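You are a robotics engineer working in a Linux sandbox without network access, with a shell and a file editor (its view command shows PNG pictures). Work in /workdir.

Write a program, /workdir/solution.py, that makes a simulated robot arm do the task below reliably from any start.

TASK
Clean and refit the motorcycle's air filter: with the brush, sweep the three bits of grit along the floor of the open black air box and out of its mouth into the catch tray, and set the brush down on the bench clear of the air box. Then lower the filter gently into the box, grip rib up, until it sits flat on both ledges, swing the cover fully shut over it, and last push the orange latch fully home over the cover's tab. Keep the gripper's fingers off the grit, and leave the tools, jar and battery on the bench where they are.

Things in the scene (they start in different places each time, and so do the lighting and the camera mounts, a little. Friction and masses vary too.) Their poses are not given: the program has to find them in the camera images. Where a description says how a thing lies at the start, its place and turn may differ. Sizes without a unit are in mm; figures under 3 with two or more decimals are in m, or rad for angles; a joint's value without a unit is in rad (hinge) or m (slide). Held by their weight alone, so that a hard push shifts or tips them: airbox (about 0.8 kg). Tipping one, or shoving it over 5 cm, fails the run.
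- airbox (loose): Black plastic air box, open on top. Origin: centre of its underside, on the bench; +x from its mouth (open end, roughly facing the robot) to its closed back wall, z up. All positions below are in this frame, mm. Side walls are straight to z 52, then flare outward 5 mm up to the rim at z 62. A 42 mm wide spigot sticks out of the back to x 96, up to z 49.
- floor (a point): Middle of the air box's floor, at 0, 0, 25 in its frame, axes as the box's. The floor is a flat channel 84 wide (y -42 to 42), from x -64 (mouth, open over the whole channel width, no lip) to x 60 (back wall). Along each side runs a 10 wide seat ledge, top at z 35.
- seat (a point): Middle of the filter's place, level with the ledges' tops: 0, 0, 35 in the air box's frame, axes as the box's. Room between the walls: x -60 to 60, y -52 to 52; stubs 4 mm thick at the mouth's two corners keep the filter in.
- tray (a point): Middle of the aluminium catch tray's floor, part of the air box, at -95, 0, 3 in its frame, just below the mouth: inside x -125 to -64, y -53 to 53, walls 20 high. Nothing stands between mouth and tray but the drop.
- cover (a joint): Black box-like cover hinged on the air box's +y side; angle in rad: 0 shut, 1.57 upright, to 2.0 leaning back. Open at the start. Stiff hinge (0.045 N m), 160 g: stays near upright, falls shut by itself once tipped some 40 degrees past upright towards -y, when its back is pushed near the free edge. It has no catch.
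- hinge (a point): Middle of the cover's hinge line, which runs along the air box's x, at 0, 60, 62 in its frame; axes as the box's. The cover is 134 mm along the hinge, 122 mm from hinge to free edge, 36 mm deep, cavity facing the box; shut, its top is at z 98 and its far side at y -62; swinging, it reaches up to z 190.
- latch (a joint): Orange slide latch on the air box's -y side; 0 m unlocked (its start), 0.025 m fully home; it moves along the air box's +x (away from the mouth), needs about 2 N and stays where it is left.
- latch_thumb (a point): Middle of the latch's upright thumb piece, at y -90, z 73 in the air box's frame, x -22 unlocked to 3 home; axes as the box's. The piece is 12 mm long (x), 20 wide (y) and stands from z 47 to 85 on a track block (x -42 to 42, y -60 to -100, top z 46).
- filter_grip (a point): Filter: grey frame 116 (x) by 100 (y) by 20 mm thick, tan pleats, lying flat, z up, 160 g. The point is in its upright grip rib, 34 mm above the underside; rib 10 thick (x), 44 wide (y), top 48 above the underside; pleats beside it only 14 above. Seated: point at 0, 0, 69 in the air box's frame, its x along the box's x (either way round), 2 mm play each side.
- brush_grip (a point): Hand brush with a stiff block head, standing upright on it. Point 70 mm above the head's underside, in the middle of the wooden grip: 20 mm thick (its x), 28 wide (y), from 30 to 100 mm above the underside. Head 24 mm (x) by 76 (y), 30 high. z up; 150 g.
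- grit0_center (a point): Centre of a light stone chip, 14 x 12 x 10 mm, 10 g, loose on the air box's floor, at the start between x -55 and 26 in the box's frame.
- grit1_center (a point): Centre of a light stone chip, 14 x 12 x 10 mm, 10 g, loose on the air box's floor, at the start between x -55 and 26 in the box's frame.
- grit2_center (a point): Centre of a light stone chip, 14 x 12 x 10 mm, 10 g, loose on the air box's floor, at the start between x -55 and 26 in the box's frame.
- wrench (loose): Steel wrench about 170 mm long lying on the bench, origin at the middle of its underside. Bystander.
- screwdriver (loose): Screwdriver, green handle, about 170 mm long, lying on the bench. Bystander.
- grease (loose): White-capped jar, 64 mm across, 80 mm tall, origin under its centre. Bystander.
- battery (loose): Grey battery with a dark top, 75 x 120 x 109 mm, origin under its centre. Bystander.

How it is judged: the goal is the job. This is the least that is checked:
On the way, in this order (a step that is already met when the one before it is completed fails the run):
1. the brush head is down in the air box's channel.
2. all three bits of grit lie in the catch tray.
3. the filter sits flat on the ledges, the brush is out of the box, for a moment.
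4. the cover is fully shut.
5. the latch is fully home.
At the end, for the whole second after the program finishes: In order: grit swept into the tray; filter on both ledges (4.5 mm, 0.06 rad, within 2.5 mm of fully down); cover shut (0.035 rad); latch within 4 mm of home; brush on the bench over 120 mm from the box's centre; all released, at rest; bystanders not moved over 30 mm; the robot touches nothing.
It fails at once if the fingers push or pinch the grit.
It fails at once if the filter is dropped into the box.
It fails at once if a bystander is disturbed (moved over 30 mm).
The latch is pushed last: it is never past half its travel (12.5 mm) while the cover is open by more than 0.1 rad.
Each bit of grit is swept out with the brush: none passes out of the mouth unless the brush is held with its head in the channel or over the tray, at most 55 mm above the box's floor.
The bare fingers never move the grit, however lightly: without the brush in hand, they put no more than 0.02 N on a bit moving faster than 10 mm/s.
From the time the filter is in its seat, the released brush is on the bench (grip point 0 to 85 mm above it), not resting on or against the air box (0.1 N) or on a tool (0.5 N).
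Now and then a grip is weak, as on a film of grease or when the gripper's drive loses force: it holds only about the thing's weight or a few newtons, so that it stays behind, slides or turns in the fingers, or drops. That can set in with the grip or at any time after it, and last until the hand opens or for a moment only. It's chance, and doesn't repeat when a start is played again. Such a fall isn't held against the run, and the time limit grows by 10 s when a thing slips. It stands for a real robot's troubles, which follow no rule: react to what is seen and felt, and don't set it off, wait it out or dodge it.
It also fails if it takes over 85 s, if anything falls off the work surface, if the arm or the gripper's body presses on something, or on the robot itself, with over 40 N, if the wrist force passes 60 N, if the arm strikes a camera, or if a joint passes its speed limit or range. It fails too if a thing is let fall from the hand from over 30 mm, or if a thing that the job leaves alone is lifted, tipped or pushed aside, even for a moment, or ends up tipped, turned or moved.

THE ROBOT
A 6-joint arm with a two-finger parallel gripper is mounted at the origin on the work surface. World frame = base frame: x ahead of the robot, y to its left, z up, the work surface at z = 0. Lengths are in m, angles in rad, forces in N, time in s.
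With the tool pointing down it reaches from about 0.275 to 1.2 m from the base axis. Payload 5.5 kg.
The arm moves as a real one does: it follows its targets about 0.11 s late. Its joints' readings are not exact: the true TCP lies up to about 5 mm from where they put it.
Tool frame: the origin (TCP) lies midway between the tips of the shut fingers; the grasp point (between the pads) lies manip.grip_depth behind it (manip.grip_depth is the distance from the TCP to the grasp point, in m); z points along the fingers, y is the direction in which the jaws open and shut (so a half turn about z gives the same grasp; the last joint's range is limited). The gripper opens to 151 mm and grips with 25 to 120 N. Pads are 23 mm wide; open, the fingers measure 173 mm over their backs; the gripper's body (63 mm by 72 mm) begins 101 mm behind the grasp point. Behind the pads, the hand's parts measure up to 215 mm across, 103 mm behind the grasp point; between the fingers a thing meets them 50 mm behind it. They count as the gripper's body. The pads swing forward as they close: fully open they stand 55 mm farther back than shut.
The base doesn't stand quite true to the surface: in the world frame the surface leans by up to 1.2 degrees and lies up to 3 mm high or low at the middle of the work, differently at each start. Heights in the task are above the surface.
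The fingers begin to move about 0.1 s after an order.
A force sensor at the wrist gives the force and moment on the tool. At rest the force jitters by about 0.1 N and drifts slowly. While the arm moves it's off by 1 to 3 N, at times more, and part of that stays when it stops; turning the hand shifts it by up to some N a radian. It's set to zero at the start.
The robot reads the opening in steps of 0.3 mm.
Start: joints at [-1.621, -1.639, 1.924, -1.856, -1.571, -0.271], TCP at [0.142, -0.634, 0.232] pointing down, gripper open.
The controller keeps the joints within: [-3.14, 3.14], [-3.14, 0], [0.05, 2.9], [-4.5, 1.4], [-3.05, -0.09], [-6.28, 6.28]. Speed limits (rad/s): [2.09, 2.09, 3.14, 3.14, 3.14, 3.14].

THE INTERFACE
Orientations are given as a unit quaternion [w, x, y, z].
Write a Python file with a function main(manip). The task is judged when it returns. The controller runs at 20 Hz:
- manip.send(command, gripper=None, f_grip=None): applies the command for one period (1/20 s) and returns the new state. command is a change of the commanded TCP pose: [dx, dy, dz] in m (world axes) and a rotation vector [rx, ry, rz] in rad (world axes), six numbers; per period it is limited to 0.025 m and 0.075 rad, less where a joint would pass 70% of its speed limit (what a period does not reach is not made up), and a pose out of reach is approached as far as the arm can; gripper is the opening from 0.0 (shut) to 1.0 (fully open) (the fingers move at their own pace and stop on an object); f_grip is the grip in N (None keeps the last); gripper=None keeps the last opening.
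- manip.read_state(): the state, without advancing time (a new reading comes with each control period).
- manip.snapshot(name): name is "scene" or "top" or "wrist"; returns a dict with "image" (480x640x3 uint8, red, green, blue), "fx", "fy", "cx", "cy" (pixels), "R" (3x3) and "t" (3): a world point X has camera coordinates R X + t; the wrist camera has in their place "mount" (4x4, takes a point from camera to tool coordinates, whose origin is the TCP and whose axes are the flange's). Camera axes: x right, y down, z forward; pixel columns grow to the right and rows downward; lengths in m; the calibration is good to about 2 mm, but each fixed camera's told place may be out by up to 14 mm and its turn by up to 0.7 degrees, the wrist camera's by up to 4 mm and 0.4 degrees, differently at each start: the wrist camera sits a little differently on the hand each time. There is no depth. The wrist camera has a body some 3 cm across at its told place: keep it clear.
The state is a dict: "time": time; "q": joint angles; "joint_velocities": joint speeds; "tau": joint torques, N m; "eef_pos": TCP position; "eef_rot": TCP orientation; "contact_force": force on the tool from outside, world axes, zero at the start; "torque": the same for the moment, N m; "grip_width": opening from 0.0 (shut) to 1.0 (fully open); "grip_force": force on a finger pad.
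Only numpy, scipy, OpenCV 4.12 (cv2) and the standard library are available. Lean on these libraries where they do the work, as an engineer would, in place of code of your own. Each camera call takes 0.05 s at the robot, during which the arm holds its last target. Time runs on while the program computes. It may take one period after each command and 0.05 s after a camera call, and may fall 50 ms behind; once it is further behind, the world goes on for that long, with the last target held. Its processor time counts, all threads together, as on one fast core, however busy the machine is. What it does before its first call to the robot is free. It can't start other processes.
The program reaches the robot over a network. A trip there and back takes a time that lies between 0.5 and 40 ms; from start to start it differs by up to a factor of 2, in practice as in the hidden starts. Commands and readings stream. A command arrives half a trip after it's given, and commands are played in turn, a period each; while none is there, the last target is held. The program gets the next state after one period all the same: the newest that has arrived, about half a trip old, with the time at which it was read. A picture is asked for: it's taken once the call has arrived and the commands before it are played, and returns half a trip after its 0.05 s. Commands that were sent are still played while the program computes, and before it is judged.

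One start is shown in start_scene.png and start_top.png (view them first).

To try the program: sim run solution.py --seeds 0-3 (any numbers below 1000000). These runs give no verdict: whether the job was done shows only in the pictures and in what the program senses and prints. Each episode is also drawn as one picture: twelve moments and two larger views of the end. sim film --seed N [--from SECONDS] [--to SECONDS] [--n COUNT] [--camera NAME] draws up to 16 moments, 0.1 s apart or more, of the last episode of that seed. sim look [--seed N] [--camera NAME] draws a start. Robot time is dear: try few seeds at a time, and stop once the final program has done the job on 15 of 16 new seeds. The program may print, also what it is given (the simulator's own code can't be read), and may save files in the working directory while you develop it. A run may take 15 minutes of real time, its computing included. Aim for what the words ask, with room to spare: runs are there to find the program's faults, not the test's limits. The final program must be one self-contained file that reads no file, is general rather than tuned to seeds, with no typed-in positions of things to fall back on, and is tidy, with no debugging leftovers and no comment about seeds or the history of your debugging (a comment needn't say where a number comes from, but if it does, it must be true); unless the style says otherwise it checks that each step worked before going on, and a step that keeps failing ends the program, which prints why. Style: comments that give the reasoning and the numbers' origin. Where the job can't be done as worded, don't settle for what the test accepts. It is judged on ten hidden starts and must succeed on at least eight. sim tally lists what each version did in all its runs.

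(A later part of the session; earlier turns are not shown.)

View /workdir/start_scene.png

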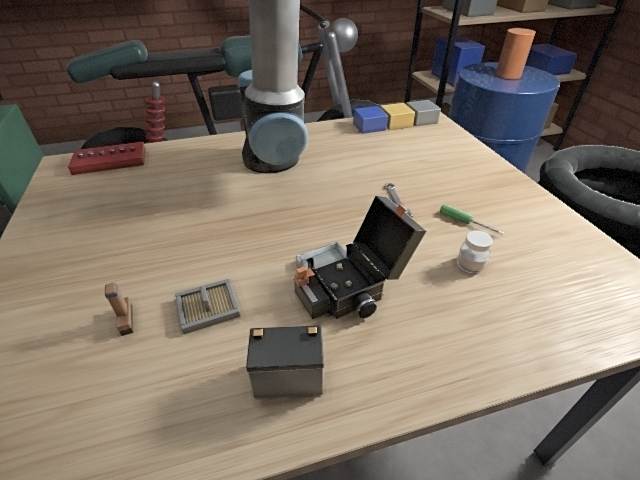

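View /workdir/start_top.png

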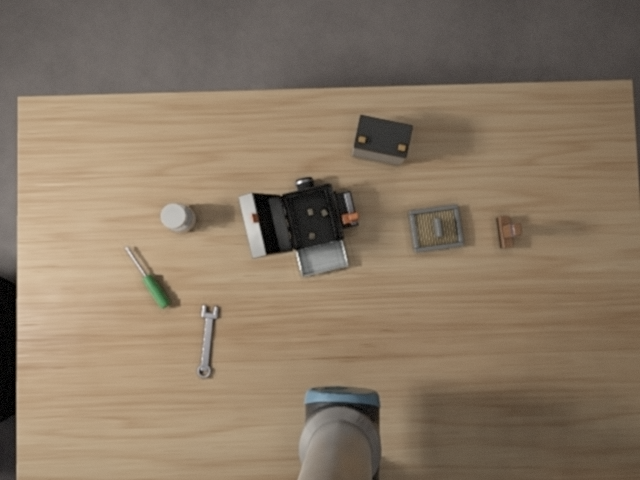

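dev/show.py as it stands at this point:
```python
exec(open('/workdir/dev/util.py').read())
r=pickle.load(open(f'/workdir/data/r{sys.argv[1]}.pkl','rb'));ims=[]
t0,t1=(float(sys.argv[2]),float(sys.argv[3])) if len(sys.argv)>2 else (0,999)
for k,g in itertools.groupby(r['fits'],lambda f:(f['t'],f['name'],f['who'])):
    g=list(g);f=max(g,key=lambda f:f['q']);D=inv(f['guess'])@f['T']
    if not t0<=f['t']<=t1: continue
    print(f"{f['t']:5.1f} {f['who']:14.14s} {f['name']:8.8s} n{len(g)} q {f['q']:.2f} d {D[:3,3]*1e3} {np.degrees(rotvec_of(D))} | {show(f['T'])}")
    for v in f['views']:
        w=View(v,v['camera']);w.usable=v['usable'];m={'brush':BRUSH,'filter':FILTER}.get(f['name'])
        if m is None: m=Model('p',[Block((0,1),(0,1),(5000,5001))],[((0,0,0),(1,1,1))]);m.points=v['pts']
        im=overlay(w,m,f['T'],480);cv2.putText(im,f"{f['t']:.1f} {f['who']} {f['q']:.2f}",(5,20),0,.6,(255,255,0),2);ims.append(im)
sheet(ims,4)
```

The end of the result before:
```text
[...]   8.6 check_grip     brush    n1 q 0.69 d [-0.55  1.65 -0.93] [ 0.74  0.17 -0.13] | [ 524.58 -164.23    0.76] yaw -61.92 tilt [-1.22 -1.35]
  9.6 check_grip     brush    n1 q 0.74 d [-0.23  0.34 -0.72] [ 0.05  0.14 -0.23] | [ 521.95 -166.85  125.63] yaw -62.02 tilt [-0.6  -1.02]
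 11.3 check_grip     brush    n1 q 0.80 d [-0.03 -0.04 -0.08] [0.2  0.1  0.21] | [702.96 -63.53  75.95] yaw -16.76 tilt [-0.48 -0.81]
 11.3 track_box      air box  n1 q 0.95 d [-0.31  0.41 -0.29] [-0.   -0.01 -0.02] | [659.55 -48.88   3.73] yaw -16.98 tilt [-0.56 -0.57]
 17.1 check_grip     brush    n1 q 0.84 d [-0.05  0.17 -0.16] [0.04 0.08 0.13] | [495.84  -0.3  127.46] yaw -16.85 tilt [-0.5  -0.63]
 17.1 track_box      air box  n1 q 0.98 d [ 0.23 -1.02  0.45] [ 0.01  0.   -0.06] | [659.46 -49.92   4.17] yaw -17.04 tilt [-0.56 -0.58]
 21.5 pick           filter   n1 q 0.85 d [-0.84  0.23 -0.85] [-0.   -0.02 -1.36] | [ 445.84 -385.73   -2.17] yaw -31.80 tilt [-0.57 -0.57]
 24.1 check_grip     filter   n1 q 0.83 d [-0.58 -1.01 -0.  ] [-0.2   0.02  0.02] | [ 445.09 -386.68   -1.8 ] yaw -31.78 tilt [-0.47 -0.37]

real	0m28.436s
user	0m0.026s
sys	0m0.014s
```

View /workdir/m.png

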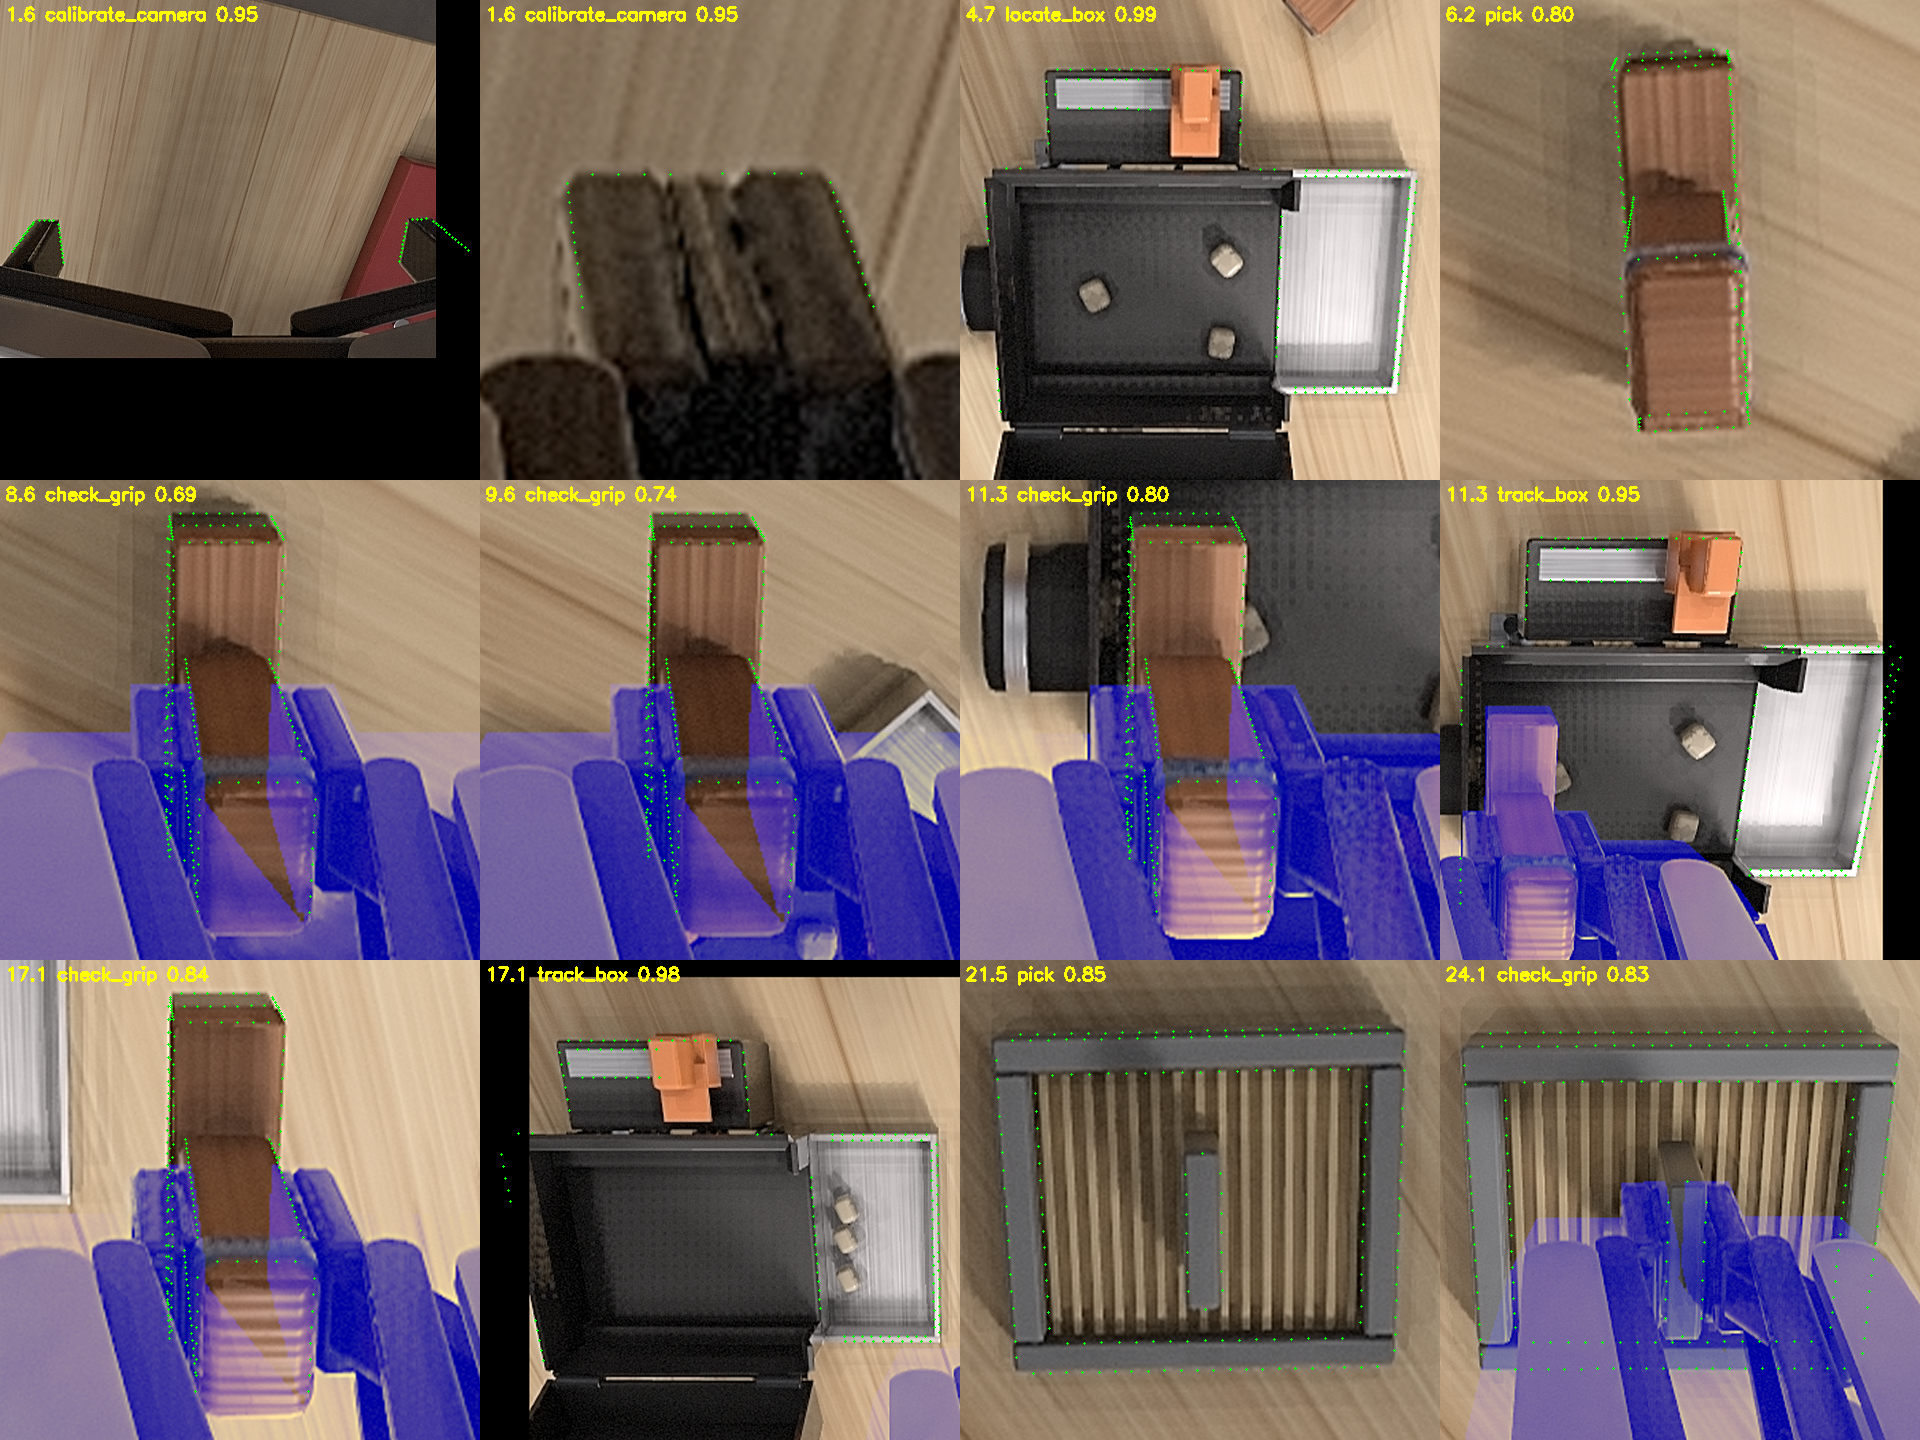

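```bash
cd /workdir; cat > dev/tr.py <<'E'
exec(open('/workdir/dev/util.py').read())
r=pickle.load(open(f'/workdir/data/r{sys.argv[1]}.pkl','rb'))
B=[f for f in r['fits'] if f['name']=='air box'][0]['T']
for s in r['states'][::int(sys.argv[4]) if len(sys.argv)>4 else 1]:
    if float(sys.argv[2])<=s['time']<=float(sys.argv[3]): print(f"{s['time']:.2f}",apply(inv(B),s['eef_pos'])*1e3,'F',B[:3,:3].T@s['contact_force'],f"gap {s['grip_width']*151:.1f} gf {s['grip_force']:.1f}")
E
python3 dev/tr.py 0 11.5 16.2; python3 dev/tr.py 0 18.3 19.8; python3 dev/tr.py 0 23.4 25
```

```text
11.51 [ 46.66  -1.29 122.4 ] F [ 0.89 -0.15 -1.21] gap 18.5 gf 49.6
11.56 [ 46.77  -1.24 121.58] F [ 0.78 -0.47  0.03] gap 18.5 gf 49.6
11.61 [ 46.8   -1.13 119.4 ] F [ 0.75 -0.55 -0.55] gap 18.5 gf 49.6
11.66 [ 46.59  -0.94 116.42] F [ 1.18 -0.39 -1.45] gap 18.5 gf 49.6
11.71 [ 46.21  -0.8  113.94] F [ 0.7  -0.13 -2.34] gap 18.5 gf 49.6
11.76 [ 46.02  -0.71 112.69] F [ 0.86 -0.08 -1.97] gap 18.5 gf 49.6
11.81 [ 46.05  -0.68 112.33] F [ 0.9  -0.08 -1.67] gap 18.5 gf 49.6
11.86 [ 46.13  -0.67 112.26] F [ 0.94  0.11 -1.3 ] gap 18.5 gf 49.6
11.91 [ 46.2   -0.69 112.28] F [ 0.96 -0.16 -1.29] gap 18.5 gf 49.6
11.96 [ 46.26  -0.69 112.15] F [ 1.25 -0.03 -0.84] gap 18.5 gf 49.6
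12.01 [ 46.4   -0.69 111.35] F [ 1.15 -0.43 -1.32] gap 18.5 gf 49.6
12.06 [ 46.39  -0.68 109.86] F [ 0.93  0.28 -1.45] gap 18.5 gf 49.6
12.11 [ 46.33  -0.68 108.08] F [ 1.08 -0.16 -1.34] gap 18.5 gf 49.6
12.16 [ 46.28  -0.68 106.22] F [ 0.9   0.16 -1.76] gap 18.5 gf 49.6
12.21 [ 46.28  -0.69 104.38] F [ 0.87 -0.41 -1.12] gap 18.5 gf 49.6
12.26 [ 46.26  -0.69 102.52] F [ 0.77  0.49 -1.43] gap 18.5 gf 49.6
12.31 [ 46.26  -0.68 100.67] F [ 0.92 -0.08 -1.33] gap 18.5 gf 49.6
12.36 [46.24 -0.69 98.8 ] F [ 1.12  0.33 -1.82] gap 18.5 gf 49.6
12.41 [46.26 -0.7  96.97] F [ 0.39  0.13 -1.64] gap 18.5 gf 49.6
12.46 [46.25 -0.69 95.13] F [ 0.42  0.14 -1.27] gap 18.5 gf 49.6
12.51 [46.25 -0.69 93.27] F [ 0.67  0.56 -1.69] gap 18.5 gf 49.6
12.56 [46.24 -0.68 91.42] F [ 0.76  0.44 -1.4 ] gap 18.5 gf 49.6
12.61 [46.2  -0.7  89.71] F [ 0.68  0.25 -2.06] gap 18.5 gf 49.6
12.66 [46.08 -0.69 88.7 ] F [ 1.05  0.08 -1.64] gap 18.5 gf 49.6
12.71 [46.1  -0.69 88.35] F [ 0.97 -0.11 -1.61] gap 18.5 gf 49.6
12.76 [46.16 -0.69 88.29] F [ 0.93 -0.08 -1.31] gap 18.5 gf 49.6
12.81 [46.2  -0.68 88.28] F [ 1.04  0.42 -1.41] gap 18.5 gf 49.6
12.86 [46.24 -0.69 88.25] F [ 0.85 -0.05 -1.25] gap 18.5 gf 49.6
12.91 [46.3  -0.69 87.92] F [ 0.98 -0.16 -1.34] gap 18.5 gf 49.6
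12.96 [46.3  -0.69 87.32] F [ 1.11 -0.1  -1.04] gap 18.5 gf 49.6
13.01 [46.28 -0.68 86.62] F [ 1.26 -0.33 -1.3 ] gap 18.5 gf 49.6
13.06 [46.27 -0.68 85.89] F [ 1.   -0.04 -1.43] gap 18.5 gf 49.6
13.11 [46.25 -0.69 85.13] F [ 0.96  0.21 -1.53] gap 18.5 gf 49.6
13.16 [46.25 -0.69 84.39] F [ 1.04 -0.12 -1.3 ] gap 18.5 gf 49.6
13.21 [46.25 -0.7  83.65] F [ 1.06 -0.12 -1.3 ] gap 18.5 gf 49.6
13.26 [46.25 -0.69 82.91] F [ 0.95  0.   -1.49] gap 18.5 gf 49.6
13.31 [46.25 -0.69 82.15] F [ 1.03 -0.12 -1.56] gap 18.5 gf 49.6
13.36 [46.24 -0.69 81.42] F [ 0.93  0.   -1.51] gap 18.5 gf 49.6
13.41 [46.23 -0.69 80.66] F [ 0.95 -0.12 -1.54] gap 18.5 gf 49.6
13.46 [46.25 -0.69 79.94] F [ 0.69  0.11 -1.26] gap 18.5 gf 49.6
13.51 [46.25 -0.68 79.2 ] F [ 0.72  0.16 -1.43] gap 18.5 gf 49.6
13.56 [46.24 -0.69 78.45] F [ 0.74 -0.11 -1.38] gap 18.5 gf 49.6
13.61 [46.24 -0.69 77.71] F [ 0.9   0.08 -1.45] gap 18.5 gf 49.6
13.66 [46.24 -0.68 76.97] F [ 1.07 -0.22 -1.43] gap 18.5 gf 49.6
13.71 [46.25 -0.7  76.24] F [ 0.84 -0.18 -1.39] gap 18.5 gf 49.6
13.76 [46.25 -0.69 75.49] F [ 0.97 -0.07 -1.45] gap 18.5 gf 49.6
13.81 [46.25 -0.69 74.75] F [ 0.61 -0.25 -1.34] gap 18.5 gf 49.6
13.86 [46.24 -0.68 74.02] F [ 0.6  -0.21 -1.44] gap 18.5 gf 49.6
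13.91 [46.23 -0.69 73.25] F [ 0.38 -0.94  1.51] gap 18.5 gf 50.1
13.96 [46.59 -0.79 72.89] F [-1.83 -1.84 11.6 ] gap 18.5 gf 51.4
14.01 [46.96 -0.79 72.86] F [-1.65 -0.8  12.15] gap 18.5 gf 51.6
14.06 [46.72 -0.66 73.14] F [1.03 1.13 1.73] gap 18.5 gf 50.1
14.11 [46.42 -0.67 73.45] F [ 0.74  0.02 -1.4 ] gap 18.5 gf 49.7
14.16 [46.17 -0.7  73.9 ] F [ 0.77  0.16 -1.73] gap 18.5 gf 49.7
14.21 [46.18 -0.7  74.62] F [ 1.03 -0.03 -1.16] gap 18.5 gf 49.7
14.26 [46.25 -0.69 75.21] F [ 0.92 -0.17 -1.47] gap 18.5 gf 49.7
14.31 [46.33 -0.69 75.52] F [ 0.94 -0.05 -1.34] gap 18.5 gf 49.7
14.36 [46.3 -0.7 75.6] F [ 0.78 -0.15 -1.66] gap 18.5 gf 49.7
14.41 [46.   -0.73 75.64] F [ 2.37 -0.15 -1.56] gap 18.5 gf 49.7
14.46 [44.34 -0.78 75.67] F [ 1.98 -0.21 -1.64] gap 18.5 gf 49.7
14.51 [41.56 -0.75 75.62] F [ 1.38  0.22 -0.88] gap 18.5 gf 49.7
14.56 [38.34 -0.73 75.6 ] F [ 1.41 -0.16 -1.52] gap 18.5 gf 49.7
14.61 [34.97 -0.71 75.6 ] F [ 1.27 -0.29 -1.29] gap 18.5 gf 49.7
14.66 [31.57 -0.7  75.59] F [ 0.66 -0.29 -1.65] gap 18.5 gf 49.7
14.71 [28.18 -0.69 75.61] F [ 1.09 -0.12 -1.48] gap 18.5 gf 49.7
14.76 [24.77 -0.69 75.6 ] F [ 1.02 -0.06 -1.39] gap 18.5 gf 49.7
14.81 [21.38 -0.67 75.62] F [ 1.26  0.46 -1.07] gap 18.5 gf 49.7
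14.86 [17.98 -0.69 75.61] F [ 0.71 -0.47 -2.  ] gap 18.5 gf 49.7
14.91 [14.57 -0.68 75.61] F [ 0.67 -0.58 -2.02] gap 18.5 gf 49.7
14.96 [11.16 -0.68 75.62] F [ 0.8  -0.18 -1.2 ] gap 18.5 gf 49.7
15.01 [ 7.78 -0.67 75.62] F [ 0.76 -0.57 -1.78] gap 18.5 gf 49.7
15.06 [ 4.36 -0.68 75.6 ] F [ 0.79  0.18 -1.19] gap 18.5 gf 49.7
15.11 [ 0.96 -0.68 75.62] F [ 0.8   0.39 -1.3 ] gap 18.5 gf 49.7
15.16 [-2.44 -0.67 75.61] F [ 0.49  0.16 -1.74] gap 18.5 gf 49.7
15.21 [-5.85 -0.67 75.62] F [ 0.94 -0.28 -1.52] gap 18.5 gf 49.7
15.26 [-9.25 -0.66 75.61] F [ 0.9  -0.17 -1.79] gap 18.5 gf 49.7
15.31 [-12.65  -0.67  75.61] F [ 0.54 -0.16 -1.92] gap 18.5 gf 49.7
15.36 [-16.05  -0.67  75.61] F [ 1.42 -0.37 -1.89] gap 18.5 gf 49.7
15.41 [-19.45  -0.67  75.61] F [ 1.37 -0.39 -0.83] gap 18.5 gf 49.6
15.46 [-22.83  -0.67  75.63] F [ 1.3   0.58 -1.1 ] gap 18.5 gf 49.6
15.51 [-26.24  -0.65  75.63] F [ 1.18 -0.27 -1.53] gap 18.5 gf 49.6
15.56 [-29.63  -0.67  75.63] F [ 1.29 -0.7  -1.46] gap 18.5 gf 49.6
15.61 [-33.05  -0.66  75.62] F [ 1.56 -0.13 -1.53] gap 18.5 gf 49.6
15.66 [-36.45  -0.67  75.62] F [ 2.   -0.2  -2.05] gap 18.5 gf 49.6
15.71 [-39.84  -0.67  75.63] F [ 1.54  0.14 -0.98] gap 18.5 gf 49.6
15.76 [-43.26  -0.66  75.62] F [ 1.83  0.17 -1.57] gap 18.5 gf 49.6
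15.81 [-46.64  -0.67  75.63] F [ 1.13 -0.17 -1.32] gap 18.5 gf 49.7
15.86 [-50.05  -0.65  75.62] F [ 1.32  0.2  -1.87] gap 18.5 gf 49.7
15.91 [-53.46  -0.66  75.62] F [ 1.19  0.46 -2.23] gap 18.5 gf 50.0
15.96 [-56.87  -0.65  75.62] F [ 1.29  0.15 -1.81] gap 18.5 gf 50.2
16.01 [-60.26  -0.65  75.63] F [ 0.74 -0.04 -0.99] gap 18.5 gf 50.2
16.06 [-63.5   -0.64  75.77] F [ 0.3  -0.15 -2.44] gap 18.5 gf 50.2
16.11 [-65.49  -0.62  77.19] F [ 0.14 -0.13 -4.01] gap 18.5 gf 50.2
16.16 [-66.38  -0.62  81.49] F [ 0.48 -0.08 -4.45] gap 18.5 gf 50.2
18.34 [-199.96  -31.54   60.87] F [ 0.99 -0.28 -1.46] gap 18.5 gf 50.2
18.39 [-199.89  -31.56   60.9 ] F [ 0.96 -0.3  -1.4 ] gap 18.5 gf 50.2
18.44 [-199.85  -31.56   60.85] F [ 0.88 -0.03 -1.19] gap 18.5 gf 50.2
18.49 [-199.79  -31.57   60.52] F [ 0.96 -0.1  -1.15] gap 18.5 gf 50.2
18.54 [-199.79  -31.56   59.93] F [ 0.76 -0.09 -1.07] gap 18.5 gf 50.2
18.59 [-199.81  -31.56   59.22] F [ 0.6   0.04 -1.07] gap 18.5 gf 50.2
18.64 [-199.83  -31.56   58.49] F [ 0.54 -0.03 -1.35] gap 18.5 gf 50.2
18.69 [-199.83  -31.56   57.75] F [ 0.71 -0.03 -1.51] gap 18.5 gf 50.2
18.74 [-199.84  -31.56   57.  ] F [ 0.85 -0.2  -1.13] gap 18.5 gf 50.2
18.79 [-199.85  -31.56   56.26] F [ 1.06 -0.02 -1.25] gap 18.5 gf 50.2
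18.84 [-199.85  -31.56   55.52] F [ 0.55  0.14 -1.71] gap 18.5 gf 50.2
18.89 [-199.84  -31.56   54.78] F [ 1.12  0.09 -1.33] gap 18.5 gf 50.2
18.94 [-199.85  -31.56   54.04] F [ 1.16 -0.07 -1.29] gap 18.5 gf 50.2
18.99 [-199.85  -31.56   53.3 ] F [ 0.98 -0.38 -1.55] gap 18.5 gf 50.2
19.04 [-199.84  -31.56   52.56] F [ 0.77 -0.26 -1.47] gap 18.5 gf 50.2
19.09 [-199.84  -31.56   51.83] F [ 0.88 -0.41 -1.67] gap 18.5 gf 50.2
19.14 [-199.84  -31.56   51.08] F [ 0.74 -0.3  -1.38] gap 18.5 gf 50.2
19.19 [-199.57  -31.68   50.58] F [-1.61 -2.03 11.44] gap 18.5 gf 52.0
19.24 [-199.04  -31.78   50.32] F [-3.69 -2.08 21.33] gap 18.5 gf 53.4
19.29 [-198.56  -31.85   50.28] F [-3.04 -1.21 19.94] gap 18.5 gf 53.3
19.34 [-198.83  -31.71   50.53] F [0.63 1.26 4.51] gap 18.5 gf 51.1
19.39 [-199.1   -31.65   50.69] F [ 0.06 -0.7  -0.3 ] gap 20.0 gf 5.3
19.44 [-199.39  -31.69   50.62] F [0.71 0.06 0.04] gap 27.4 gf 0.0
19.49 [-199.5   -31.69   50.6 ] F [ 1.11 -0.17  0.21] gap 35.6 gf 0.0
19.54 [-199.54  -31.69   50.59] F [ 0.94 -0.19  0.34] gap 43.3 gf 0.0
19.59 [-199.56  -31.69   50.58] F [ 0.91 -0.    0.06] gap 44.9 gf 0.0
19.64 [-199.56  -31.69   50.58] F [0.82 0.21 0.26] gap 45.1 gf 0.0
19.69 [-199.66  -31.68   50.78] F [ 1.04 -0.12 -1.01] gap 45.1 gf 0.0
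19.74 [-199.88  -31.64   52.4 ] F [ 0.41 -0.33 -2.36] gap 45.1 gf 0.0
19.79 [-200.17  -31.55   57.17] F [ 0.29 -0.02 -3.44] gap 45.1 gf 0.0
23.43 [-106.6  -384.07   20.28] F [ 1.54 -0.16  0.2 ] gap 45.1 gf 0.0
23.48 [-106.52 -384.13   20.24] F [ 1.44 -0.4   0.24] gap 45.1 gf 0.0
23.52 [-106.48 -384.17   20.26] F [ 1.28 -0.12  0.31] gap 45.1 gf 0.0
23.57 [-106.46 -384.18   20.27] F [ 1.31 -0.12  0.35] gap 45.1 gf 0.0
23.62 [-106.45 -384.19   20.29] F [ 1.5  -0.32  0.11] gap 43.6 gf 0.0
23.68 [-106.44 -384.19   20.29] F [ 1.33 -0.41  0.3 ] gap 35.9 gf 0.0
23.73 [-106.44 -384.19   20.29] F [ 1.33 -0.27  0.19] gap 27.9 gf 0.0
23.77 [-106.43 -384.19   20.3 ] F [ 1.36 -0.16  0.25] gap 20.0 gf 0.0
23.82 [-106.44 -384.19   20.29] F [ 1.44 -0.08  0.39] gap 12.0 gf 0.0
23.88 [-106.07 -384.48   20.71] F [1.67 0.14 5.98] gap 7.7 gf 51.0
23.93 [-106.06 -384.46   20.69] F [1.36 0.17 5.67] gap 7.7 gf 51.0
23.98 [-106.07 -384.47   20.7 ] F [1.21 0.16 5.81] gap 7.7 gf 51.0
24.02 [-106.06 -384.48   20.7 ] F [1.25 0.37 5.84] gap 7.7 gf 51.0
24.07 [-106.09 -384.46   20.68] F [1.45 0.39 5.27] gap 7.7 gf 51.0
24.21 [-106.33 -384.29   20.41] F [ 1.84 -0.45  0.59] gap 9.7 gf 5.0
24.26 [-106.44 -384.2    20.53] F [ 1.82 -0.41 -1.05] gap 9.7 gf 4.9
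24.31 [-106.66 -384.04   21.78] F [ 1.7  -0.59 -2.38] gap 9.7 gf 4.6
24.36 [-106.88 -383.85   25.68] F [ 0.77 -0.36 -2.85] gap 9.7 gf 4.1
24.41 [-106.93 -383.69   32.96] F [ 1.33 -0.27 -2.78] gap 9.7 gf 3.5
24.46 [-106.86 -383.64   43.5 ] F [ 0.23 -0.84 -2.06] gap 9.7 gf 2.5
24.51 [-106.62 -383.67   56.74] F [ 1.28 -1.6  -0.92] gap 4.1 gf 0.0
24.56 [-106.3  -383.77   71.79] F [ 1.33 -0.36  0.69] gap 0.0 gf 0.0
```

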